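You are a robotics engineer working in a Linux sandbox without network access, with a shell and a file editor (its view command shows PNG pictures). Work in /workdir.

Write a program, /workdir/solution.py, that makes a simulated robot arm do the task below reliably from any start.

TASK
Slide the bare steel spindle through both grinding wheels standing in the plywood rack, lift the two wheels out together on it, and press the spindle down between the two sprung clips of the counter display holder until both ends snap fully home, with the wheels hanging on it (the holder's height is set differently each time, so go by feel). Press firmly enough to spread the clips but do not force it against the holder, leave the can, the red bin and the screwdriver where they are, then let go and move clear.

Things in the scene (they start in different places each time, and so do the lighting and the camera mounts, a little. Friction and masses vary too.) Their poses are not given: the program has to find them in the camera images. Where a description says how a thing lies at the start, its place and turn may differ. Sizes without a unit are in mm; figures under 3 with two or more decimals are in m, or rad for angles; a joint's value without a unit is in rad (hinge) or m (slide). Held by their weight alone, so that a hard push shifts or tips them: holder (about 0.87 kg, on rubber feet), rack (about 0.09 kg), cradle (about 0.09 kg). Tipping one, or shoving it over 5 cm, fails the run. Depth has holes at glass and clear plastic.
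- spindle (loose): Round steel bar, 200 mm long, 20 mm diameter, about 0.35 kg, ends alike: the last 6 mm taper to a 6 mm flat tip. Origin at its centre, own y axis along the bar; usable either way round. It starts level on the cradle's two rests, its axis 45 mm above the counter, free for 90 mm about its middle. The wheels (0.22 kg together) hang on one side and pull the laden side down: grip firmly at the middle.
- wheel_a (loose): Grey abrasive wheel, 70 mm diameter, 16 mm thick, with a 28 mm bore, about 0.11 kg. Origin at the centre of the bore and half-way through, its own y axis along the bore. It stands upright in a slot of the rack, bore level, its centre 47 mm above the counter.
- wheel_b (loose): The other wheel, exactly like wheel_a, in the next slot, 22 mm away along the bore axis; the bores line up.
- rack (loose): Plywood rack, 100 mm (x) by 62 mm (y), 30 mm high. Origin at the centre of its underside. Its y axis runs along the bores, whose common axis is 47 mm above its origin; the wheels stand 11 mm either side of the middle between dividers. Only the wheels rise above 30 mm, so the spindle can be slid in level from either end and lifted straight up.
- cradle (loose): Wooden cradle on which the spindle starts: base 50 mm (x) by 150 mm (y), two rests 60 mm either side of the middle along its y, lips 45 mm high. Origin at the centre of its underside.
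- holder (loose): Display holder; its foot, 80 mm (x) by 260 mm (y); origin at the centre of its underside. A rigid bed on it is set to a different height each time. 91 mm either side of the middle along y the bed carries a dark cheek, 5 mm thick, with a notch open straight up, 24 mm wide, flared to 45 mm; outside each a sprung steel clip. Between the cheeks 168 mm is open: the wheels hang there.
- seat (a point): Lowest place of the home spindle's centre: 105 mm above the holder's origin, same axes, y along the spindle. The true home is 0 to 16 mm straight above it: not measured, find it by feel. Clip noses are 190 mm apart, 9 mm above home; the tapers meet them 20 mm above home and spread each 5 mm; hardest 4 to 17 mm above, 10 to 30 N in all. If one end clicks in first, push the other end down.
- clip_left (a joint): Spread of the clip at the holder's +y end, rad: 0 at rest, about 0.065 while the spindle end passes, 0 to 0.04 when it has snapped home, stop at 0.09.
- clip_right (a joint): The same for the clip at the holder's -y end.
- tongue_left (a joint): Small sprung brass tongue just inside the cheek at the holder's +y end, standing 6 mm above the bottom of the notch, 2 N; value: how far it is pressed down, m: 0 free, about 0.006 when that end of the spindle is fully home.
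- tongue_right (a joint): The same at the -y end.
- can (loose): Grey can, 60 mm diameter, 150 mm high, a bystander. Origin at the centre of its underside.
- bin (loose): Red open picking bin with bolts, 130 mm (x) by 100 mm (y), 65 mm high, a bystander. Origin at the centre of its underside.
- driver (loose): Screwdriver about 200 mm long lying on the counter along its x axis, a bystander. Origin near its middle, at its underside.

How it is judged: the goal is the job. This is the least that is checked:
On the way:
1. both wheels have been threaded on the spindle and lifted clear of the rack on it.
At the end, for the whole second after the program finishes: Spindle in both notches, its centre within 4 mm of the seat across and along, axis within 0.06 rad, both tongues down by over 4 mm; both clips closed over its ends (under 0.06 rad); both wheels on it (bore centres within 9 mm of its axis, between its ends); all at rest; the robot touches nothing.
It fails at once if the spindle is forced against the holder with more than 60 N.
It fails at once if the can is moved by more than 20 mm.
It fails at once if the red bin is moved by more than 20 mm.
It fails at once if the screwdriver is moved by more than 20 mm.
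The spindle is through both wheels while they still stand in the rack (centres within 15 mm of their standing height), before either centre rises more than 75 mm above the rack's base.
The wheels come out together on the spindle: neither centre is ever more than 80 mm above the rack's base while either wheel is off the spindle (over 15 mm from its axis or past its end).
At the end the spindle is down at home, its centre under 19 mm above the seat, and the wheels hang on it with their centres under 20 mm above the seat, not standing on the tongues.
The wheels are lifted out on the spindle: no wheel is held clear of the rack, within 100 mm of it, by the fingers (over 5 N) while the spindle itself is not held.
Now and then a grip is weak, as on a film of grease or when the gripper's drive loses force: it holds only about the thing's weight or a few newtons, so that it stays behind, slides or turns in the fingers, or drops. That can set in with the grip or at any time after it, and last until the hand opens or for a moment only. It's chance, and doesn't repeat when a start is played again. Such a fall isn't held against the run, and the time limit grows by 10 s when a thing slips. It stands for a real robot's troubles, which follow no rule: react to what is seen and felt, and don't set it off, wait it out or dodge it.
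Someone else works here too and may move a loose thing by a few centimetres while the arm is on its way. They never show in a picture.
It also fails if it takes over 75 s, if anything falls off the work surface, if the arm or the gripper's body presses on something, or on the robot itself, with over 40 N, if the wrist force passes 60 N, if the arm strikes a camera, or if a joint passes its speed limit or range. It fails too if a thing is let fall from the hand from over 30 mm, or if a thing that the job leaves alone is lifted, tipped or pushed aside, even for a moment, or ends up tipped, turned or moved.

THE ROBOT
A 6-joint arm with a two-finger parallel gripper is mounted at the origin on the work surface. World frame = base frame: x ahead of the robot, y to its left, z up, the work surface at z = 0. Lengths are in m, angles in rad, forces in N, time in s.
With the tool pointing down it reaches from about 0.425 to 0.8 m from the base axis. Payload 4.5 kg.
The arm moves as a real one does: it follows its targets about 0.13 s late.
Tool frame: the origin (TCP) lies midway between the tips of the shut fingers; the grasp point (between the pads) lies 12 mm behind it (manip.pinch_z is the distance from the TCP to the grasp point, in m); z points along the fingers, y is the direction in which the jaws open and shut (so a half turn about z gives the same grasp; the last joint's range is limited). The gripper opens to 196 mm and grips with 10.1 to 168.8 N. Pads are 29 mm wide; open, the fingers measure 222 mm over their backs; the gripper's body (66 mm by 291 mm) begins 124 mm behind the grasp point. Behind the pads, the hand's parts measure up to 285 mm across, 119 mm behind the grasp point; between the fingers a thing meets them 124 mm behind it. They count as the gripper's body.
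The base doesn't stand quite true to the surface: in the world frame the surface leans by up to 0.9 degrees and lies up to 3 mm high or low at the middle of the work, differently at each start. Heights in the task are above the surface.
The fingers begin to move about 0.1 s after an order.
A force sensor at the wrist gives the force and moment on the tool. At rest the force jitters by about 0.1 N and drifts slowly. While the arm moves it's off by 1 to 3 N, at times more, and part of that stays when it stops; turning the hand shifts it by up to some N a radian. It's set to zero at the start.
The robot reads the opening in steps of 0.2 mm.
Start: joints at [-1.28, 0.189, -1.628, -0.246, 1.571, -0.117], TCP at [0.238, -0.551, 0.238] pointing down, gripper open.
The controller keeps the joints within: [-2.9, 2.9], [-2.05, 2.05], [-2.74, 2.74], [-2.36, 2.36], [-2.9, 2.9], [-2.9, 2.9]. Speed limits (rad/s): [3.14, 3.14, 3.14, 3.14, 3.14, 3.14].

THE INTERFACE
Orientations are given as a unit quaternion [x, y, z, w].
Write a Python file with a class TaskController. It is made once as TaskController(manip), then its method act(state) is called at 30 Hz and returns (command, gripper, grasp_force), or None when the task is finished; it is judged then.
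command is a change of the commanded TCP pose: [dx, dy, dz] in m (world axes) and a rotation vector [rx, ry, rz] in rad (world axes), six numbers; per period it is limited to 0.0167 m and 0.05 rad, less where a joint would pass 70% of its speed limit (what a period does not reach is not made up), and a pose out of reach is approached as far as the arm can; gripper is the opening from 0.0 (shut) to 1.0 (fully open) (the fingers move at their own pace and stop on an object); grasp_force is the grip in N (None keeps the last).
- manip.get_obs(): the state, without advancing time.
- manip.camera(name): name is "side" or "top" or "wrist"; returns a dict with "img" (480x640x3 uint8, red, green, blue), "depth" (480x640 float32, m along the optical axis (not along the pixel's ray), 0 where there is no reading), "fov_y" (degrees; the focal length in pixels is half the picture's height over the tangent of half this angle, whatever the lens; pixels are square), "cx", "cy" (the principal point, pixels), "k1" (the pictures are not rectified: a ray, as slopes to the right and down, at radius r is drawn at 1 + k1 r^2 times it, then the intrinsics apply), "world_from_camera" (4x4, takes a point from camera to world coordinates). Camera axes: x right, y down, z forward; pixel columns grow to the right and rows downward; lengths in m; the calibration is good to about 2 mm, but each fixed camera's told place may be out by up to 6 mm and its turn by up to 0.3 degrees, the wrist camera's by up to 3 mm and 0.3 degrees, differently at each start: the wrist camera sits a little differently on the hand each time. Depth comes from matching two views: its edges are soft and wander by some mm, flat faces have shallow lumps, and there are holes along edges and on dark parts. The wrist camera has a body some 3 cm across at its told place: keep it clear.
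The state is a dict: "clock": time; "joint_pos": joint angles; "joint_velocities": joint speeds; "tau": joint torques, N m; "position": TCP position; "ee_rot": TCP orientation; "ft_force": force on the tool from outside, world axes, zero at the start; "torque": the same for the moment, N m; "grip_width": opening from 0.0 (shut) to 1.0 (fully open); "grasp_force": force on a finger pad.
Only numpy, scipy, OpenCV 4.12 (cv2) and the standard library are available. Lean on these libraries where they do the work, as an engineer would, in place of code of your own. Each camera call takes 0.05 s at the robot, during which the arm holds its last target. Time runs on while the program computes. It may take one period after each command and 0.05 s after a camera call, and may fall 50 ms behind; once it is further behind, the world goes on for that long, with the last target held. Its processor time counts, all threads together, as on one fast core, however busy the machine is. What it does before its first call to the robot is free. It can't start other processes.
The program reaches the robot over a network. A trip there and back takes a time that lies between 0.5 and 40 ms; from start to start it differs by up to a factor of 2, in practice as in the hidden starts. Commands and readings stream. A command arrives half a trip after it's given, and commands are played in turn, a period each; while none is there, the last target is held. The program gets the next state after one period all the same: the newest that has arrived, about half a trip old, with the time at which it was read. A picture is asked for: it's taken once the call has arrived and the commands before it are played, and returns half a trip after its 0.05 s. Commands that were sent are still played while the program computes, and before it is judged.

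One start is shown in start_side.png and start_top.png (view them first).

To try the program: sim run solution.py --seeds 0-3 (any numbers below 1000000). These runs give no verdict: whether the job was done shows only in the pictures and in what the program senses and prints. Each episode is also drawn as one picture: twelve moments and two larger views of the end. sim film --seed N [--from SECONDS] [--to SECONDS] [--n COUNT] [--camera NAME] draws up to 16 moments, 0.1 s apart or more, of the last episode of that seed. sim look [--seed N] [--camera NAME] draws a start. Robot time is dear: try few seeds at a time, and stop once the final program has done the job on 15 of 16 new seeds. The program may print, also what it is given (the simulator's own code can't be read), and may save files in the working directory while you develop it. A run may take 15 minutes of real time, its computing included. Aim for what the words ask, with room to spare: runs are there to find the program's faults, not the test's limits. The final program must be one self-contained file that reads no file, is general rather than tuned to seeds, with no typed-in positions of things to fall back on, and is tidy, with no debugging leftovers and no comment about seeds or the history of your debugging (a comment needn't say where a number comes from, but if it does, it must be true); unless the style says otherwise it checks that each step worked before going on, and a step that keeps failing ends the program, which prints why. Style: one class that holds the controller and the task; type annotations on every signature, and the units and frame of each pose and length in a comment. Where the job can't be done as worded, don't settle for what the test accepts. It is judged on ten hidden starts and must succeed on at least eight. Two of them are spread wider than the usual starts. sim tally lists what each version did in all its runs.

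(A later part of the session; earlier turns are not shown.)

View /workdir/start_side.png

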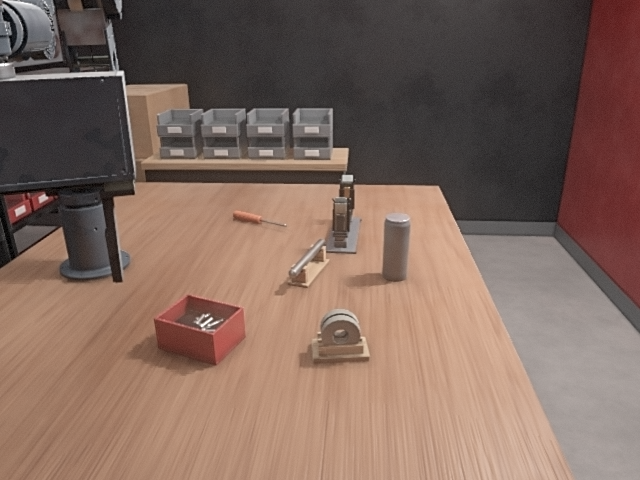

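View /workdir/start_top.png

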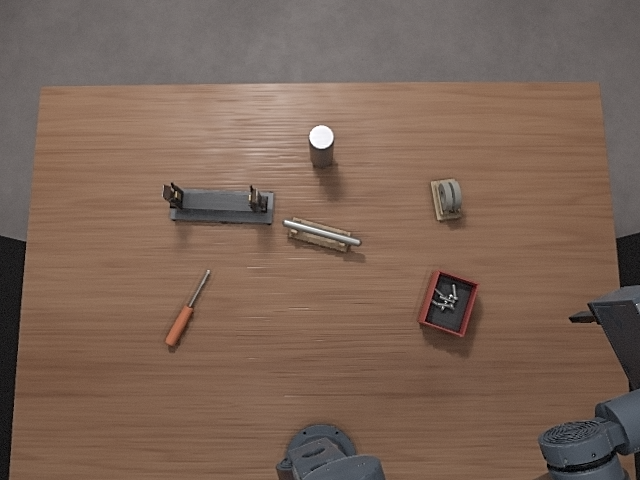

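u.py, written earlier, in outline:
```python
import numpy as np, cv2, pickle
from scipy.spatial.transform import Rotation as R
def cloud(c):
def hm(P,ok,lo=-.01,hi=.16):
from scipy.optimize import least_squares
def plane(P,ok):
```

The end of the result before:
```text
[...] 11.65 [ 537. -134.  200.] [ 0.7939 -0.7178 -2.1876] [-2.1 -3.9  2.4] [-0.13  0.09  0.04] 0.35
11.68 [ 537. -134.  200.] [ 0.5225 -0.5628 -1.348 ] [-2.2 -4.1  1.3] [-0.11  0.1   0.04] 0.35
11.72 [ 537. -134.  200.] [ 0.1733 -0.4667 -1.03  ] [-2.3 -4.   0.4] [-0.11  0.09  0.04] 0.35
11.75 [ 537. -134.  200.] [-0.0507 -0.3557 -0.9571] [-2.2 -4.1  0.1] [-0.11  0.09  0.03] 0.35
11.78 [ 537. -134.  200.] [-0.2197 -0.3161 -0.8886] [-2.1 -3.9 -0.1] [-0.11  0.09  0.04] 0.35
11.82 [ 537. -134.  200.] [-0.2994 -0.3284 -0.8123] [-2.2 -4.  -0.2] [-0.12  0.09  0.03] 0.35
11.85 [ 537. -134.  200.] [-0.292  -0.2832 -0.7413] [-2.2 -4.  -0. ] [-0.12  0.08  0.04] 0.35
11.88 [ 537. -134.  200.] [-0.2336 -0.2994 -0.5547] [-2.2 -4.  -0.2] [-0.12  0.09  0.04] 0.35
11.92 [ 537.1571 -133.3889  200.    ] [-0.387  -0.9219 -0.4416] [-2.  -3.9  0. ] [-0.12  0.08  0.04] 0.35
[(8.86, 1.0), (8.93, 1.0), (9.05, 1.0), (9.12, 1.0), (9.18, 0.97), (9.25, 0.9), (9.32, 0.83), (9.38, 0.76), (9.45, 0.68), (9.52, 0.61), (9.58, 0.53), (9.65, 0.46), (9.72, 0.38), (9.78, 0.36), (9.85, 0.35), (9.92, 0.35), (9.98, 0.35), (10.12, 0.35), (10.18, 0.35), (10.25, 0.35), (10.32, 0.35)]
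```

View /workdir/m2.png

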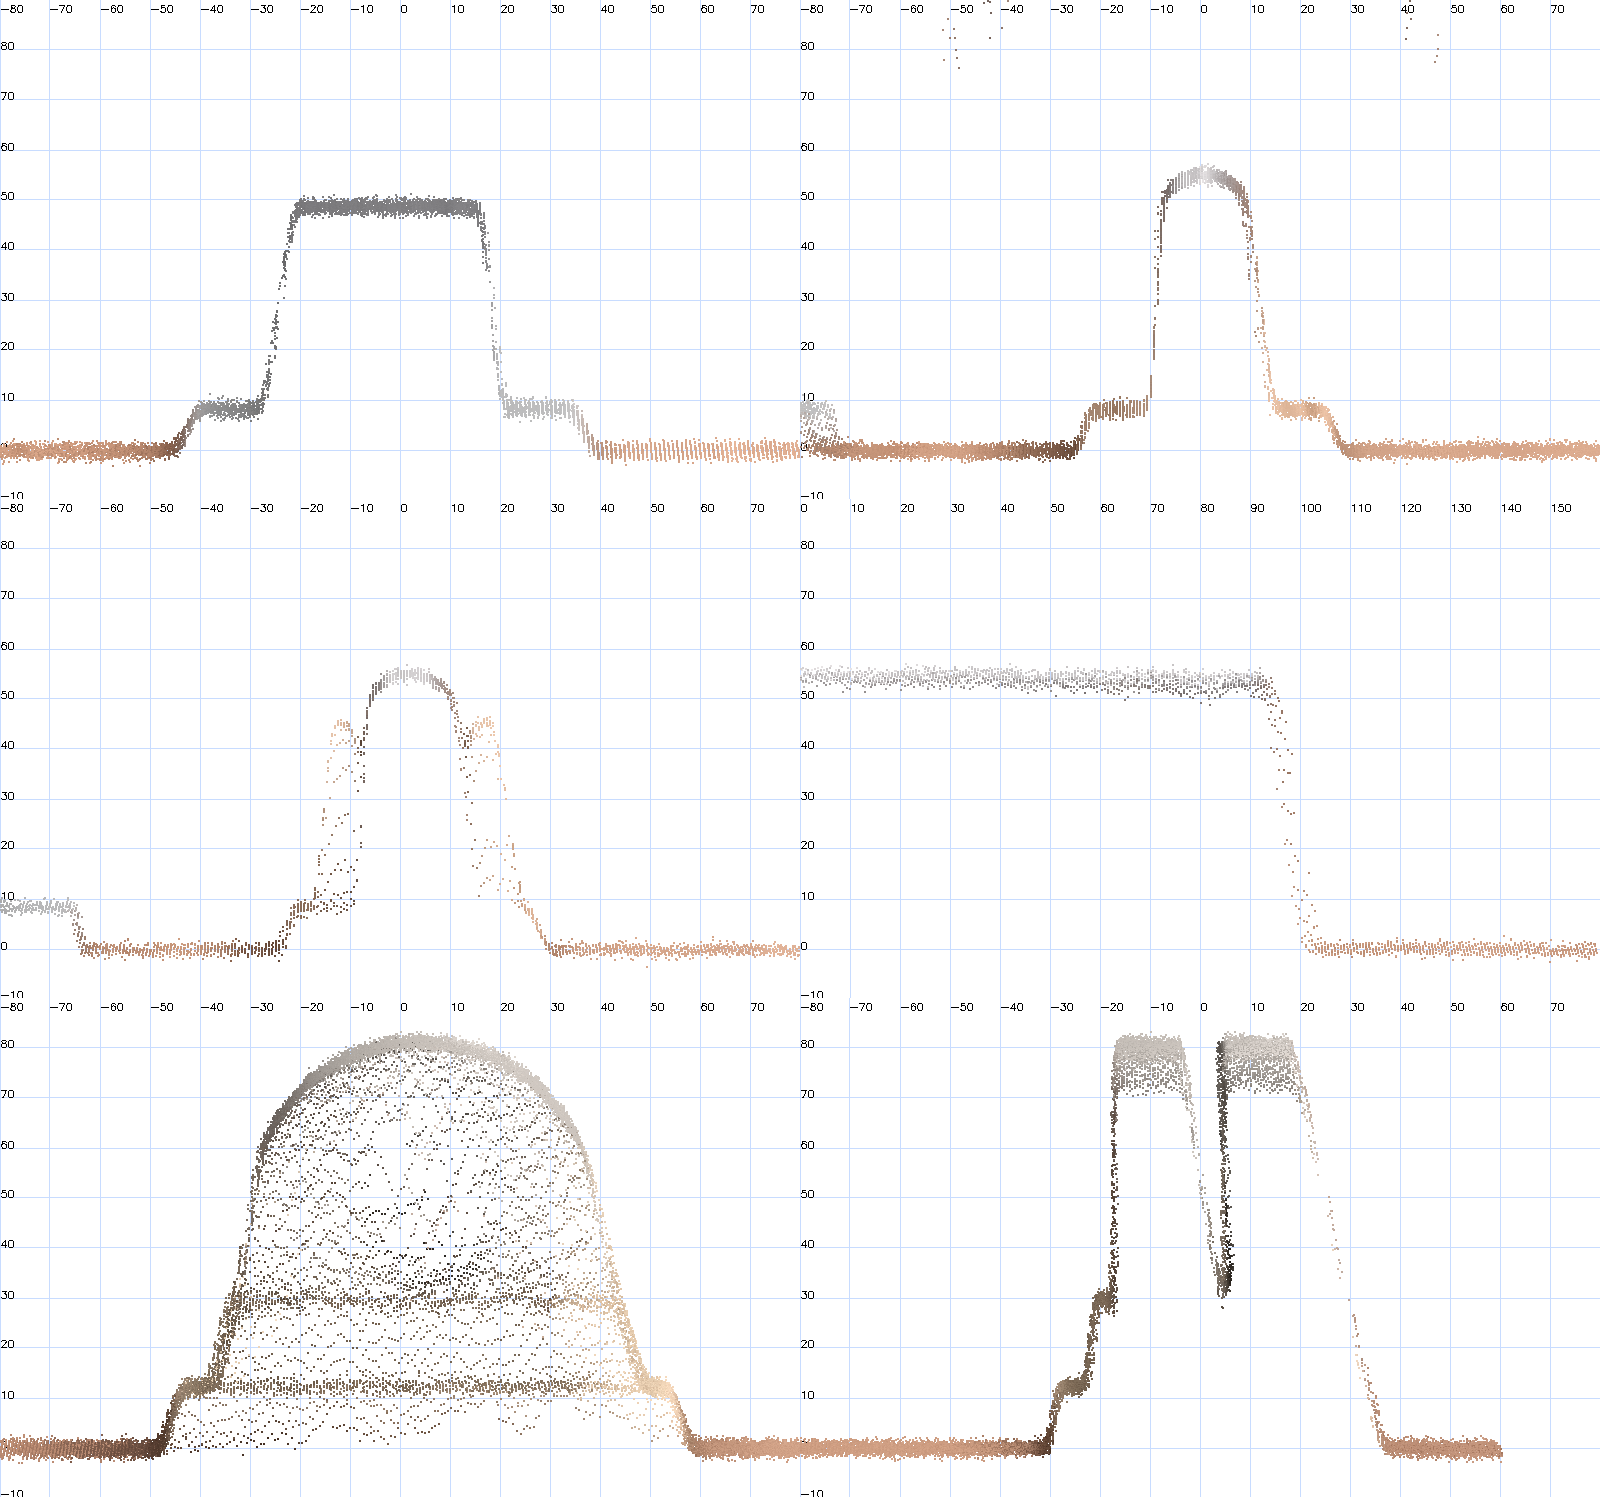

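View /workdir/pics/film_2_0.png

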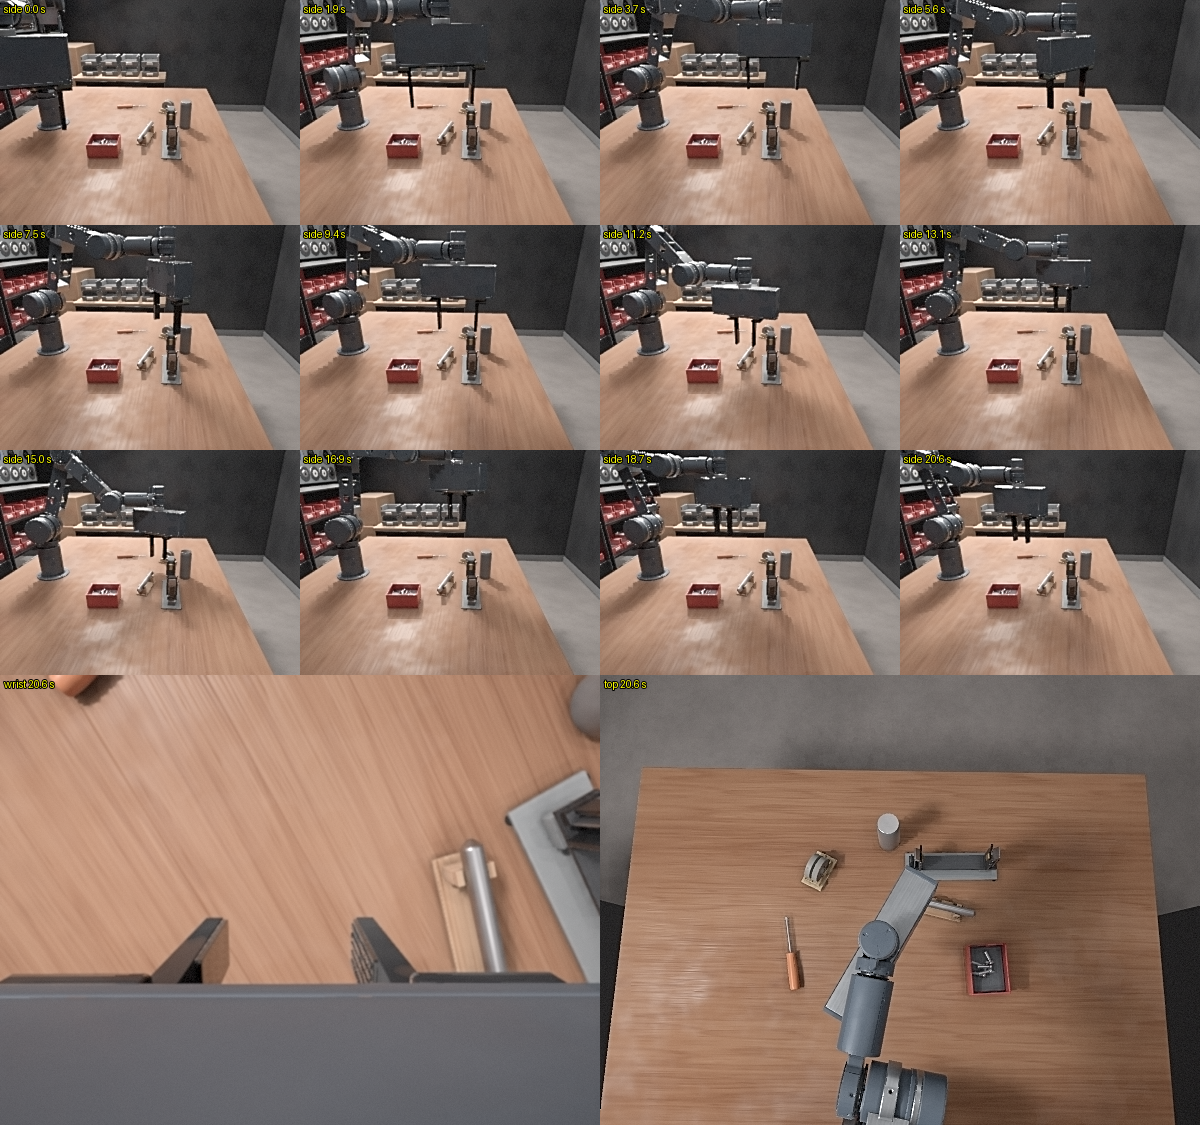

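```bash
cd /workdir; cat > solution.py <<'E'
"""Thread two grinding wheels on a spindle and snap it into the display holder.

Lengths are in m, angles in rad, forces in N, times in s. A pose is a 4x4 matrix.
Frames:
  world    the robot's base frame.
  counter  z = 0 on the work surface as one picture sees it, x and y close to the world's.
  hand     origin at the grasp point, x towards the wrist camera, z up along the fingers.
  spindle  origin at its centre, x along the bar, z up.
  rack, holder  origin at the centre of the underside, z up, and x (not y, as in the task's
           wording) along the spindle's place, so that all these frames line up in use.
The hand, the spindle and the fixtures are measured by the same wrist camera, so that its
mounting error drops out of the moves between them.
"""
from collections import Counter
from types import SimpleNamespace
from typing import Any, Generator, Optional

import cv2
import numpy as np
from scipy.ndimage import gaussian_filter1d, map_coordinates
from scipy.optimize import least_squares
from scipy.spatial.transform import Rotation

Array = np.ndarray
View = SimpleNamespace
Steps = Generator[Array, None, Any]  # yields one hand target (world pose) per period

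PERIOD = 1 / 30  # s
TRIES = 4  # failures of one step that end the program

# Robot.
FULL_OPENING = 0.196  # m between the pads
GRASP_OPENING = 0.046  # m between the pads on the way to the spindle
GRIP = 130.0  # N
PAD_HALF = 0.0145  # m, half the pads' width, hand x
BODY_ABOVE = 0.119  # m, underside of the gripper's body, hand z
REACH = (0.42, 0.79)  # m from the base axis
SHOULDER_OFFSET = 0.07  # m, sideways offset of the tool from the arm's plane
WRIST_RANGE = 2.8  # rad, usable turn of the last joint either way
TOOL_FROM_HAND = np.diag([1.0, -1.0, -1.0])

# Things; heights are above the counter.
BAR_HALF = 0.100  # m, half the spindle's length
BAR_RADIUS = 0.010  # m
BORE_HEIGHT = 0.047  # m
WHEELS_HALF = 0.019  # m, half the span of both wheels along the bore
WHEELS_AT = 0.040  # m, middle of the threaded wheels, hand x
WHEELS_LIMIT = 0.082  # m, spindle x beyond which a wheel would stand on a tongue
PLATES = {"rack": (0.031, 0.050, 0.012),  # m: half length (x), half width (y), top height
          "holder": (0.130, 0.040, 0.008)}
HOME_RANGE = (0.105, 0.121)  # m, height of the home spindle's centre
HOME_ABOVE_BED = 0.070  # m
TRAVEL_BARE = 0.185  # m, height of the grasp point that clears everything
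TRAVEL_LADEN = 0.210  # m, the same with the wheels hanging below it

# Height map of the counter.
CELL = 0.004  # m
MAP_CORNER = np.array([0.0, -0.8])  # m, counter x and y of cell (0, 0)
MAP_SHAPE = (280, 400)


class TaskController:
    """Runs the task as a script of checked steps; a failed step raises RuntimeError."""

    def __init__(self, manip: Any) -> None:
        cv2.setNumThreads(1)
        self.manip = manip
        self.state: dict = {}
        self.target = np.eye(4)  # commanded hand pose, world
        self.park = np.eye(4)  # hand pose at the start, out of the top camera's way, world
        self.opening = FULL_OPENING  # m, commanded
        self.rays: dict[str, Array] = {}  # per camera and pixel, camera frame, unit depth
        self.told_mount = np.eye(4)  # wrist camera pose as told, hand frame
        self.mount_shift = 0.0  # m, correction of the camera's place, hand y
        self.ground = np.eye(4)  # pose of the counter frame in the latest picture, world
        self.obstacles = np.zeros(MAP_SHAPE, np.float32)  # m, heights on the counter
        self.poses: dict[str, Array] = {}  # last seen pose of each thing, world
        self.held: Optional[Array] = None  # spindle pose in the hand frame while gripped
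        self.slipped = False  # the spindle has moved in the fingers since they shut
        self.laden = False  # the wheels have been lifted on the spindle
        self.home = HOME_RANGE[1]  # m, expected height of home, holder z
        self.done = False
        self.script = self.run()

    def act(self, state: dict) -> Optional[tuple[Array, float, float]]:
        self.state = state
        target = next(self.script, None)
        if target is None:
            return None
        tip = np.array([0.0, 0.0, -self.manip.pinch_z, 1.0])  # TCP, hand frame
        shift = ((target - self.target) @ tip)[:3]
        turn = Rotation.from_matrix(target[:3, :3] @ self.target[:3, :3].T).as_rotvec()
        self.target = target
        return np.r_[shift, turn], self.opening / FULL_OPENING, GRIP

    # ------------------------------------------------------------------ geometry

    @staticmethod
    def pose(x: float = 0.0, y: float = 0.0, z: float = 0.0,
             yaw: float = 0.0, pitch: float = 0.0, roll: float = 0.0) -> Array:
        """Pose from a position (m) and Euler angles (rad); positive pitch dips the +x end."""
        result = np.eye(4)
        result[:3, :3] = Rotation.from_euler("ZYX", [yaw, pitch, roll]).as_matrix()
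        result[:3, 3] = x, y, z
        return result

    @staticmethod
    def coords(pose: Array) -> Array:
        """The arguments of pose() that give this pose."""
        return np.r_[pose[:3, 3], Rotation.from_matrix(pose[:3, :3]).as_euler("ZYX")]

    @staticmethod
    def inside(frame: Array, points: Array) -> Array:
        """Points (m) given beside a frame's pose, expressed in that frame."""
        return np.einsum("...i,ij->...j", points - frame[:3, 3], frame[:3, :3])

    @staticmethod
    def outside(frame: Array, points: Array) -> Array:
        """Points (m) given in a frame, expressed where the frame's pose is given."""
        return np.einsum("ij,...j->...i", frame[:3, :3], points) + frame[:3, 3]

    def apart(self, first: Array, second: Array) -> float:
        """Largest distance (m) between the ends of two spindles laid in these poses."""
        ends = np.array([[BAR_HALF, 0, 0], [-BAR_HALF, 0, 0]])
        return np.linalg.norm(self.outside(first, ends) - self.outside(second, ends), axis=1).max()

    def facing(self, pose: Array, like: Array) -> Array:
        """The pose or its half turn, whichever points more like the other pose."""
        return pose if pose[:3, 0] @ like[:3, 0] >= 0 else pose @ self.pose(yaw=np.pi)

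    def wrist_turn(self, hand: Array) -> float:
        """Size (rad) of the last joint's angle at a hand pose (world)."""
        x, y, _, yaw = self.coords(hand)[:4]
        return abs(np.arctan2(y, x) - np.arcsin(SHOULDER_OFFSET / np.hypot(x, y)) - yaw)

    def handiest(self, pose: Array) -> Array:
        """The pose (world) or its half turn, whichever the hand turns to sooner and can reach."""
        yaw = self.coords(self.target)[3]
        return min((pose, pose @ self.pose(yaw=np.pi)), key=lambda option: (
            self.wrist_turn(option) > WRIST_RANGE - 0.15, abs(self.coords(option)[3] - yaw)))

    def at_height(self, pose: Array, height: float) -> Array:
        """A level pose (world) over the given one, at a height (m) above the counter."""
        x, y, _, yaw = self.coords(np.linalg.inv(self.ground) @ pose)[:4]
        return self.ground @ self.pose(x, y, height, yaw)

    @staticmethod
    def lattice(xs: Any, ys: Any, *rest: float) -> Array:
        """Rows (x, y, *rest) for all pairs of xs and ys."""
        return np.array([(x, y, *rest) for x in xs for y in ys])

    # ---------------------------------------------------------------- perception

    def hand_pose(self) -> Array:
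        """Measured hand pose, world."""
        hand = np.eye(4)
        hand[:3, :3] = Rotation.from_quat(self.state["ee_rot"]).as_matrix() @ TOOL_FROM_HAND
        hand[:3, 3] = self.state["position"] + self.manip.pinch_z * hand[:3, 2]
        return hand

    def camera_points(self, name: str, shot: dict) -> Array:
        """The point (m, camera frame) seen by each pixel; NaN where depth is missing."""
        if name not in self.rays:
            focal = 240 / np.tan(np.radians(shot["fov_y"]) / 2)
            matrix = np.array([[focal, 0, shot["cx"]], [0, focal, shot["cy"]], [0, 0, 1]])
            pixels = np.dstack(np.meshgrid(np.arange(640.0), np.arange(480.0))).reshape(-1, 1, 2)
            slopes = cv2.undistortPoints(pixels, matrix, np.array([shot["k1"], 0, 0, 0]))
            self.rays[name] = np.dstack([slopes.reshape(480, 640, 2),
                                         np.ones((480, 640))]).astype(np.float32)
        depth = shot["depth"]
        known = (depth > 0).astype(np.float32)
        weight = cv2.blur(known, (5, 5))
        filled = np.where(weight > 0.2, cv2.blur(depth, (5, 5)) / np.maximum(weight, 0.2), np.nan)
        return self.rays[name] * np.where(depth > 0, depth, filled)[..., None]

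    def calibrate(self) -> None:
        """Take the wrist camera's sideways error from the open pads, which straddle hand y = 0."""
        shot = self.manip.camera("wrist")
        self.told_mount = np.linalg.inv(self.hand_pose()) @ shot["world_from_camera"]
        x, y, z = self.outside(self.told_mount, self.camera_points("wrist", shot)).reshape(-1, 3).T
        pads = (abs(x) < 0.008) & (z > 0) & (z < 0.03) & (abs(abs(y) - FULL_OPENING / 2) < 0.008)
        left, right = y[pads & (y > 0)], y[pads & (y < 0)]
        if min(len(left), len(right)) > 50:
            self.mount_shift = -(np.median(left) + np.median(right)) / 2

    def look(self, name: str = "wrist") -> View:
        """Take a picture. The view's points and poses are in its own counter frame."""
        shot = self.manip.camera(name)
        camera, hand = shot["world_from_camera"], self.hand_pose()
        if name == "wrist":
            hand = camera @ np.linalg.inv(self.told_mount)
            camera = hand @ self.pose(y=self.mount_shift) @ self.told_mount
        seen = self.camera_points(name, shot)

        floor = self.outside(camera, seen[::6, ::6].reshape(-1, 3))
        floor = floor[abs(floor[:, 2]) < 0.025]
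        if len(floor) < 200:
            raise RuntimeError(f"the {name} camera does not see the counter")
        design = np.c_[floor[:, :2], np.ones(len(floor))]
        flat = np.ones(len(floor), bool)
        for band in (0.008, 0.005, 0.003, 0.002, 0.002):  # m
            plane = np.linalg.lstsq(design[flat], floor[flat, 2], rcond=None)[0]
            flat = abs(design @ plane - floor[:, 2]) < band
        self.ground = self.pose(z=plane[2], pitch=-plane[0], roll=plane[1])
        to_counter = np.linalg.inv(self.ground)
        view = View(shot=shot, ground=self.ground, camera=to_counter @ camera,
                    hand=to_counter @ hand, depth=seen[..., 2])
        view.points = cv2.transform(seen, view.camera[:3])

        # Leave out the robot with its load, and the smear across steps in depth.
        x, y, z = cv2.split(cv2.transform(view.points, np.linalg.inv(view.hand)[:3]))
        robot = (view.points[..., 2] > 0.17) | (
            (abs(x) < PAD_HALF + 0.006) & (abs(y) < 0.15) & (z > -0.016))
        if self.held is not None:
            robot |= (abs(x) < BAR_HALF + 0.006) & (abs(y) < 0.04) & (z > -0.012)
        view.hidden = cv2.dilate(robot.astype(np.uint8), np.ones((11, 11))) > 0
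        step = cv2.morphologyEx(np.nan_to_num(view.depth), cv2.MORPH_GRADIENT, np.ones((3, 3)))
        view.solid = view.points[(step < 0.006) & (shot["depth"] > 0)]
        mapped = view.points[~view.hidden & (step < 0.04) & (shot["depth"] > 0)]
        cells = np.rint((mapped[:, :2] - MAP_CORNER) / CELL).astype(int)
        within = ((cells >= 0) & (cells < MAP_SHAPE)).all(axis=1)
        heights = np.full(np.prod(MAP_SHAPE), -1.0, np.float32)
        np.maximum.at(heights, np.ravel_multi_index(cells[within].T, MAP_SHAPE), mapped[within, 2])
        view.heights = np.where(heights > -0.05, heights, np.nan).reshape(MAP_SHAPE)
        self.obstacles = np.where(np.isnan(view.heights), self.obstacles, view.heights)
        return view

    def sample(self, view: View, image: Array, points: Array) -> Array:
        """Values of a one-channel image at the pixels that show points (m, counter frame)."""
        local = self.inside(view.camera, points)
        slopes = local[..., :2] / local[..., 2:]
        scale = 240 / np.tan(np.radians(view.shot["fov_y"]) / 2)
        drawn = scale * slopes * (1 + view.shot["k1"] * (slopes ** 2).sum(-1, keepdims=True))
        where = [drawn[..., 1] + view.shot["cy"], drawn[..., 0] + view.shot["cx"]]
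        return map_coordinates(image, where, output=float, order=1, cval=np.nan)

    def colour_edges(self, view: View, points: Array, normals: Array) -> Array:
        """Offset (m) along each normal to the sharpest colour edge near each point (counter)."""
        offsets = np.linspace(-0.004, 0.004, 41)
        lines = points[:, None] + offsets[:, None] * normals[:, None]
        colours = np.array([self.sample(view, view.shot["img"][..., i], lines) for i in range(3)])
        change = gaussian_filter1d(np.nan_to_num(colours), 2, order=1, mode="nearest")
        strength = np.linalg.norm(change, axis=0) * np.exp(-0.5 * (offsets / 0.0025) ** 2)
        weight = np.maximum(strength - 0.8 * strength.max(axis=1, keepdims=True), 1e-9)
        return weight @ offsets / weight.sum(axis=1)

    def template(self, thing: str, slope: float) -> Array:
        """Rows (x, y, lowest, highest), m: the heights expected around a thing, in its frame.

        The spindle's heights count from its top at the middle, and rise by slope along x."""
        both = np.array([-1, 1])
        if thing == "rack":
            return np.vstack([
                self.lattice([-0.014, -0.009, 0.009, 0.014], np.linspace(-0.024, 0.024, 5), 0.065, 0.09),
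                self.lattice(0.028 * both, np.linspace(-0.04, 0.04, 7), 0.006, 0.04),
                self.lattice([-0.02, 0, 0.02], 0.045 * both, 0.006, 0.04),
                self.lattice(0.040 * both, np.linspace(-0.04, 0.04, 5), -1, 0.006),
                self.lattice([-0.02, 0, 0.02], 0.059 * both, -1, 0.006)])
        if thing == "holder":
            along = np.linspace(-0.07, 0.07, 5)
            return np.vstack([
                self.lattice(along, [-0.014, 0, 0.014], 0.03, 0.056),
                self.lattice(np.linspace(-0.12, 0.12, 7), 0.033 * both, 0.005, 0.016),
                self.lattice(np.linspace(-0.12, 0.12, 7), 0.048 * both, -1, 0.003),
                self.lattice(np.outer(both, [0.09, 0.102]).ravel(), [-0.011, 0, 0.011], 0.085, 0.155),
                self.lattice(0.138 * both, [-0.032, -0.02, 0.02, 0.032], -1, 0.003)])
        along = np.linspace(-0.09, 0.09, 13)
        rows = np.vstack([self.lattice(along, 0.003 * both, -0.006, 0.003),
                          self.lattice(along, 0.019 * both, -1, -0.011),
                          self.lattice(np.outer(both, [0.107, 0.112]).ravel(), [0], -1, -0.011)])
        rows[:, 2:] += slope * rows[:, :1]
        return rows

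    def search(self, view: View, thing: str, near: Optional[Array]) -> Array:
        """Rough pose (counter) from the height map: around near (counter pose), else anywhere."""
        cells = np.argwhere(np.ones(MAP_SHAPE, bool))
        places = cells * CELL + MAP_CORNER
        tops = view.heights.ravel()
        low, high = {"rack": (0.05, 0.09), "holder": (0.028, 0.058), "spindle": (0.012, 0.16)}[thing]
        likely = (tops > low) & (tops < high) & (np.hypot(*places.T) > 0.25)
        if near is not None:
            reach = 0.2 if thing == "spindle" else 0.07  # m
            likely = (likely | (thing != "spindle")) & (np.hypot(*(places - near[:2, 3]).T) < reach)
        cells, places, tops = cells[likely], places[likely], tops[likely]
        if not len(cells):
            raise RuntimeError(f"the {thing} is not in sight")
        margin = 40  # cells
        padded = np.pad(view.heights, margin, constant_values=np.nan)
        strides = np.array([padded.shape[1], 1])
        base = tops[:, None] if thing == "spindle" else 0.0
        best = (np.inf, np.eye(4))
        for slope in (0.0, 0.09, -0.09, 0.18, -0.18, 0.27, -0.27) if thing == "spindle" else (0.0,):
            rows = self.template(thing, slope).astype(np.float32)
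            for yaw in np.radians(np.arange(0, 180, 4)):
                probes = np.rint(rows[:, :2] @ self.pose(yaw=yaw)[:2, :2].T / CELL).astype(int)
                found = padded.take(((cells + margin) @ strides)[:, None] + probes @ strides) - base
                misfit = np.clip(np.maximum(rows[:, 2] - found, found - rows[:, 3]) / 0.006, 0, 1)
                costs = np.where(np.isnan(misfit), np.float32(0.4), misfit).mean(axis=1)
                i = costs.argmin()
                if costs[i] < best[0]:
                    height = tops[i] - BAR_RADIUS if thing == "spindle" else 0.0
                    best = (costs[i], self.pose(*places[i], height, yaw, -np.arctan(slope)))
            if best[0] < 0.13:
                break
        self.note("search", thing, best[0], self.coords(best[1]))
        if best[0] > 0.38:
            raise RuntimeError(f"the {thing} is not in sight")
        return best[1] if near is None else self.facing(best[1], near)

    def fit_plate(self, view: View, thing: str, pose: Array) -> Optional[Array]:
        """Refine a fixture's pose (counter) on the outline of its base: by depth, then colour."""
        half_x, half_y, top = PLATES[thing]
        sides = [self.lattice([sign * half_x], np.arange(0.005 - half_y, half_y - 0.004, 0.002),
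                              top, sign, 0, 0) for sign in (-1, 1)]
        sides += [self.lattice(np.arange(0.005 - half_x, half_x - 0.004, 0.002), [sign * half_y],
                               top, 0, sign, 0) for sign in (-1, 1)]
        points, normals = np.hsplit(np.vstack(sides), 2)
        design = np.c_[normals[:, :2], np.cross(points, normals)[:, 2]]
        heights = np.where(view.hidden, np.nan, view.points[..., 2])
        offsets = np.arange(0.016, -0.016, -0.0005)  # m, from outside inwards
        each = np.arange(len(points))
        for by_colour in (False, False, True, True):
            lines = self.outside(pose, points[:, None] + offsets[:, None] * normals[:, None])
            profile = gaussian_filter1d(self.sample(view, heights, lines), 1, truncate=2)
            rising = (profile[:, 6:-7] < top / 2) & (profile[:, 7:-6] >= top / 2)
            edge = np.where(rising, abs(offsets[6:-7]), np.inf).argmin(axis=1) + 6
            clean = (rising.any(axis=1) & (profile[each, edge - 6] < 0.35 * top)
                     & (abs(profile[each, edge + 7] - top) < 0.35 * top))
            if clean.sum() < 30:
                return None
            errors = offsets[edge[clean]] - 0.00025
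            if by_colour:
                errors = self.colour_edges(view, self.outside(pose, points[clean]),
                                           normals[clean] @ pose[:3, :3].T)
            fit = least_squares(lambda p: design[clean] @ p - errors, np.zeros(3),
                                loss="soft_l1", f_scale=0.0004, x_scale=[1e-3, 1e-3, 1e-2])
            pose = pose @ self.pose(fit.x[0], fit.x[1], yaw=fit.x[2])
            agreeing = abs(design[clean][abs(fit.fun) < 0.0012, :2]).sum(axis=0)
            self.note("plate", thing, by_colour, clean.sum(), agreeing, fit.x, np.median(abs(fit.fun)))
        return pose if agreeing.min() >= 8 and agreeing.sum() > 0.6 * clean.sum() else None

    def locate(self, view: View, thing: str) -> Array:
        """Measure the rack's or the holder's pose (world) near where it was last seen."""
        last = np.linalg.inv(view.ground) @ self.poses[thing]
        last = self.pose(*last[:2, 3], yaw=self.coords(last)[3])
        pose = self.fit_plate(view, thing, last)
        if pose is None or self.apart(pose, last) > 0.004:
            pose = self.fit_plate(view, thing, self.search(view, thing, last))
        if pose is None:
            raise RuntimeError(f"the {thing}'s outline cannot be made out")
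        if thing == "holder":
            x, y, z = self.inside(pose, view.solid).T
            bed = z[(abs(x) < 0.08) & (abs(y) < 0.015) & (z > 0.03) & (z < 0.056)]
            if len(bed) > 300:
                self.home = np.clip(np.median(bed) + HOME_ABOVE_BED, *HOME_RANGE)
        self.poses[thing] = view.ground @ pose
        self.note("locate", thing, self.coords(self.poses[thing]), self.home)
        return self.poses[thing]

    def fit_bar(self, points: Array, pose: Array) -> tuple[Array, Array]:
        """Refine the spindle's axis on points (m, same frame as the pose).

        Returns the pose and the points that lie on the bar, spindle frame."""
        for reach in (0.019, 0.014, 0.0125):  # m from the axis
            local = self.inside(pose, points)
            local = local[(np.hypot(local[:, 1], local[:, 2]) < reach) & (local[:, 2] > 0.002)
                          & (abs(local[:, 0]) < 0.13)]
            x, y, z = local[abs(local[:, 0]) < 0.088].T
            if len(x) < 100:
                return pose, np.empty((0, 3))
            fit = least_squares(
                lambda p: np.hypot(y - p[0] - p[2] * x, z - p[1] + p[3] * x) - BAR_RADIUS,
                np.zeros(4), loss="soft_l1", f_scale=0.0006, x_scale=[1e-3, 1e-3, 1e-2, 1e-2])
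            change = self.pose(0, *fit.x)
            pose, local = pose @ change, self.inside(change, local)
        return pose, local[abs(np.hypot(local[:, 1], local[:, 2]) - BAR_RADIUS) < 0.0015]

    def find_tip(self, view: View, pose: Array, end: float) -> Optional[float]:
        """Spindle x (m) of the tip just past the bar's last point at x = end; pose: counter."""
        sign = np.sign(end)
        along = end + sign * np.arange(-0.004, 0.016, 0.00025)
        line = self.outside(pose, self.lattice(along, [0], 0.001))
        behind = self.sample(view, view.depth, line) - self.inside(view.camera, line)[:, 2]
        if np.isnan(behind).any() or behind[-1] < 0.004:
            return None
        tip = along[np.argmax(behind > (behind[-1] - 0.004) / 2)]
        points = self.outside(pose, self.lattice([tip], np.linspace(-0.002, 0.002, 5), 0.001))
        offset = np.median(self.colour_edges(view, points, np.tile(sign * pose[:3, 0], (5, 1))))
        self.note("tip", end, tip, offset)
        return tip + sign * offset

    def measure_spindle(self, view: View, guess: Array) -> tuple[Array, float]:
        """Refine the free spindle's pose (counter); also give the length (m) seen of it."""
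        pose, bar = self.fit_bar(view.solid[view.solid[:, 2] > 0.004], guess)
        if len(bar) < 200:
            return guess, 0.0
        slices = np.floor(bar[:, 0] / 0.01)
        length = 0.01 * sum(np.ptp(bar[slices == i, 1]) > 0.007 for i in np.unique(slices))
        centres = []
        for end in np.quantile(bar[:, 0], [0.002, 0.998]):
            tip = self.find_tip(view, pose, end) if abs(abs(end) - 0.093) < 0.02 else None
            if tip is not None:
                centres.append(tip - np.sign(tip) * BAR_HALF)
        self.note("spindle", self.coords(pose), length, centres)
        return pose @ self.pose(x=np.mean(centres) if centres else 0.0), length

    def wheels_on(self, view: View, spindle: Array) -> Array:
        """Spindle x (m) of each 2 mm slice that a wheel's rim covers; spindle: counter pose."""
        x, y, z = self.inside(spindle, view.solid).T
        rim = (abs(x) < BAR_HALF) & (abs(y) < 0.008) & (z > 0.026) & (z < 0.043)
        slices, counts = np.unique(np.rint(x[rim] / 0.002), return_counts=True)
        return 0.002 * slices[counts >= 10]

    def check_grip(self, view: View) -> None:
        """Measure the spindle in the hand; keep the pose known so far unless it has moved."""
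        points = self.inside(view.hand, view.solid)
        points = points[(points[:, 0] > PAD_HALF + 0.004) & (abs(points[:, 1]) < 0.012)
                        & (np.linalg.norm(points, axis=1) < 0.14)]
        x, _, z = points[abs(points[:, 1]) < 0.002].T
        drops, pitches = self.lattice(np.arange(-0.012, 0.02, 0.002), np.arange(-0.7, 0.7, 0.02)).T
        above = np.outer(np.sin(pitches), x) + np.cos(pitches)[:, None] * (z - drops[:, None])
        i = (abs(above - BAR_RADIUS) < 0.0015).sum(axis=1).argmax()
        pose, bar = self.fit_bar(points, self.pose(z=drops[i], pitch=pitches[i]))
        if len(bar) < 200:
            self.slipped = True
            raise RuntimeError("the spindle cannot be seen in the hand")
        tip = self.find_tip(view, view.hand @ pose, np.quantile(bar[:, 0], 0.998))
        pose = pose @ self.pose(x=self.held[0, 3] if tip is None else tip - BAR_HALF)
        seen = np.array([[bar[:, 0].min(), 0, 0], [0.09, 0, 0]])
        moved = np.linalg.norm(self.outside(pose, seen) - self.outside(self.held, seen), axis=1).max()
        self.note("grip", self.coords(pose), moved, len(bar))
        view.held, view.moved = pose, moved

    def note(self, *things: Any) -> None:
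        pass
E
cat > t0.py <<'E'
from u import *
import time,solution as S
from types import SimpleNamespace as NS
class C(S.TaskController):
    def run(s): yield
    def note(s,*a): print('   ',*[np.round(x,4) if not isinstance(x,(str,bool)) else x for x in a])
d=pickle.load(open('data/s0.pkl','rb'));log,pics=pickle.load(open('data/p1.pkl','rb'))
cur=dict(d)
c=C(NS(pinch_z=.0115,camera=lambda n:cur[n]));c.state=d['st']
t=time.time();c.calibrate();print(c.mount_shift,time.time()-t)
t=time.time();v=c.look('top');print(time.time()-t)
for k in ('rack','holder','spindle'):
    t=time.time();c.poses[k]=v.ground@c.search(v,k,None);print(time.time()-t)
for i,k in [(1,'holder'),(2,'holder'),(3,'holder'),(4,'holder'),(5,'holder'),(8,'rack'),(9,'rack'),(10,'rack'),(1,'s'),(4,'s'),(5,'s'),(6,'s'),(7,'s')]:
    cur['wrist']=pics[i];c.state=pics[i]['st'];t=time.time();v=c.look();t1=time.time()
    if k=='s':
        g=c.search(v,'spindle',np.linalg.inv(v.ground)@c.poses['spindle']);p,l=c.measure_spindle(v,g);print(c.coords(v.ground@p))
    else: c.locate(v,k)
    print(i,t1-t,time.time()-t1)
E
python3 t0.py
```

```text
0.0010768996033738987 0.10779786109924316
0.1185293197631836
    search rack 0.0819 [0.644  0.204  0.     1.0472 0.     0.    ]
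0.02587127685546875
    search holder 0.1461 [ 0.66   -0.164   0.      1.6057  0.      0.    ]
0.05121159553527832
    search spindle 0.0319 [ 0.536  -0.144   0.0467  1.3963  0.      0.    ]
0.07319021224975586
    plate holder False 260 [ 11. 209.] [-0.0001  0.0014 -0.0059] 0.0006
    plate holder False 259 [ 11. 197.] [-0.0002 -0.     -0.0003] 0.0007
    plate holder True 259 [ 13. 246.] [-0.      0.     -0.0001] 0.0002
    plate holder True 258 [ 12. 246.] [-0.  0. -0.] 0.0002
    locate holder [ 0.6585 -0.1645  0.0012  1.5994 -0.0157 -0.0046] 0.1187
1 0.05451774597167969 0.0608975887298584
    plate holder False 220 [ 15. 170.] [-0.0006  0.0002  0.002 ] 0.0005
    plate holder False 222 [ 16. 158.] [ 0.0001 -0.     -0.    ] 0.0006
    plate holder True 221 [ 15. 206.] [ 0.0001 -0.     -0.0026] 0.0002
    plate holder True 221 [ 15. 206.] [ 0.     -0.     -0.0004] 0.0002
    locate holder [ 0.6584 -0.1649  0.0016  1.5984 -0.0156 -0.005 ] 0.1187
2 0.04365396499633789 0.04963040351867676
    plate holder False 247 [ 15. 195.] [-0.0009  0.0035  0.0033] 0.0005
    plate holder False 244 [ 10. 182.] [ 0.0001 -0.     -0.0004] 0.0003
    plate holder True 244 [ 14. 230.] [ 0.0001  0.0003 -0.0017] 0.0002
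    plate holder True 243 [ 13. 230.] [-0.      0.0001 -0.0002] 0.0002
    search holder 0.0698 [ 0.656  -0.164   0.      1.6057  0.      0.    ]
    plate holder False 245 [ 13. 194.] [-0.0016  0.0012 -0.0042] 0.0004
    plate holder False 244 [ 12. 184.] [-0.0002  0.     -0.0005] 0.0003
    plate holder True 244 [ 14. 230.] [ 0.0002  0.0003 -0.0015] 0.0002
    plate holder True 243 [ 13. 230.] [-0.      0.     -0.0002] 0.0002
    locate holder [ 0.6545 -0.1657  0.0016  1.5993 -0.0187  0.0003] 0.1185
3 0.03841257095336914 0.11951756477355957
    plate holder False 239 [ 12. 195.] [-0.0046 -0.0007  0.0006] 0.0006
    plate holder False 235 [ 12. 175.] [ 0.0001 -0.      0.0001] 0.0007
    plate holder True 235 [ 12. 223.] [ 0.     -0.0001 -0.    ] 0.0003
    plate holder True 236 [ 12. 224.] [ 0. -0. -0.] 0.0003
    search holder 0.0984 [ 0.656  -0.172   0.      1.6057  0.      0.    ]
    plate holder False 233 [ 12. 186.] [ 0.0018  0.0006 -0.0057] 0.0006
    plate holder False 235 [ 12. 174.] [-0.0001  0.     -0.0001] 0.0007
    plate holder True 235 [ 12. 223.] [ 0.0001 -0.0001  0.    ] 0.0003
    plate holder True 236 [ 12. 224.] [ 0. -0. -0.] 0.0003
    locate holder [ 0.6554 -0.1702  0.0016  1.5999 -0.0134  0.0034] 0.1186
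4 0.041823625564575195 0.1196279525756836
    plate holder False 198 [ 22. 154.] [0.001  0.0003 0.0015] 0.0005
    plate holder False 198 [ 22. 150.] [ 0.     -0.     -0.0007] 0.0003
    plate holder True 197 [ 22. 175.] [ 0.0002 -0.0001 -0.001 ] 0.0002
    plate holder True 202 [ 22. 180.] [ 0.     -0.     -0.0002] 0.0002
    locate holder [ 0.6552 -0.169   0.0014  1.5995 -0.0139  0.0026] 0.1186
5 0.040323495864868164 0.054460763931274414
    plate rack False 137 [81. 49.] [-0.0029  0.0089  0.0755] 0.0004
    plate rack False 145 [86. 53.] [-0.0008 -0.0002  0.0025] 0.0005
    plate rack True 144 [90. 54.] [0.     0.0002 0.0033] 0.0002
    plate rack True 145 [91. 54.] [0.     0.     0.0004] 0.0002
    search rack 0.0 [0.636  0.204  0.     1.0472 0.     0.    ]
    plate rack False 143 [83. 52.] [0.0004 0.0017 0.079 ] 0.0004
    plate rack False 144 [87. 53.] [-0.0002 -0.0001 -0.0001] 0.0004
    plate rack True 144 [90. 54.] [0.0001 0.0003 0.0025] 0.0002
    plate rack True 145 [91. 54.] [0.     0.     0.0003] 0.0002
    locate rack [ 0.6345  0.2052  0.0049  1.1288 -0.0111  0.0126] 0.1186
8 0.04610419273376465 0.07881999015808105
    plate rack False 106 [52. 53.] [-0.0004 -0.001  -0.0018] 0.0003
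    plate rack False 105 [49. 53.] [-0.      0.0001  0.    ] 0.0003
    plate rack True 105 [51. 54.] [-0.      0.0001  0.0016] 0.0001
    plate rack True 106 [52. 54.] [0.     0.     0.0001] 0.0001
    locate rack [ 0.6351  0.2044  0.0051  1.1288 -0.0109  0.0121] 0.1186
9 0.04037952423095703 0.022670984268188477
    plate rack False 77 [45. 30.] [-0.0008 -0.0004  0.0128] 0.0003
    plate rack False 78 [43. 31.] [ 0.     -0.     -0.0009] 0.0003
    plate rack True 78 [46. 32.] [ 0.     -0.0002 -0.017 ] 0.0001
    plate rack True 78 [46. 32.] [ 0.     -0.     -0.0029] 0.0001
    locate rack [ 0.6354  0.2035  0.0053  1.1207 -0.011   0.012 ] 0.1186
10 0.039615631103515625 0.021686077117919922
    search spindle 0.0 [ 0.536  -0.132   0.0468  1.3265  0.      0.    ]
    tip -0.0898 -0.096 0.0001
    tip 0.0959 0.1036 -0.001
    spindle [ 0.537  -0.1323  0.0449  1.348   0.0002 -0.    ] 0.19 [0.0038 0.0026]
[ 0.5376 -0.1298  0.0461  1.348  -0.0161 -0.0005]
1 0.04152345657348633 0.08803057670593262
    search spindle 0.0 [ 0.536  -0.132   0.0464  1.3265  0.      0.    ]
    tip -0.095 -0.1035 -0.0007
    tip 0.0928 0.0993 -0.0012
    spindle [ 0.5356 -0.1319  0.0451  1.3486 -0.0017  0.    ] 0.2 [-0.0028 -0.0019]
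[ 0.5352 -0.1348  0.0476  1.3485 -0.0139  0.0066]
4 0.0482172966003418 0.08217835426330566
    search spindle 0.0 [ 0.532  -0.136   0.0468  1.3265  0.      0.    ]
    tip -0.0888 -0.0963 0.0003
    tip 0.0976 0.1041 -0.0002
    spindle [ 0.534  -0.1365  0.0451  1.3419  0.0006  0.    ] 0.19 [0.0034 0.0039]
[ 0.535  -0.1335  0.0473  1.3419 -0.0122  0.0061]
5 0.041359663009643555 0.08566498756408691
    search spindle 0.0857 [ 0.536  -0.132   0.0468  1.3265  0.      0.    ]
    tip 0.093 0.0983 0.0002
    spindle [ 0.5358 -0.1319  0.0451  1.3421 -0.0002 -0.    ] 0.15 [-0.0015]
[ 0.5356 -0.134   0.0471  1.342  -0.0132  0.0065]
6 0.03963446617126465 0.07795000076293945
    search spindle 0.0206 [ 0.536  -0.124   0.0468  1.3265  0.      0.    ]
    tip 0.0852 0.0915 -0.0002
    spindle [ 0.5368 -0.1242  0.0452  1.3468  0.0005 -0.    ] 0.19 [-0.0088]
[ 0.535  -0.1334  0.0471  1.3467 -0.0128  0.0065]
7 0.039823293685913086 0.06932973861694336
```

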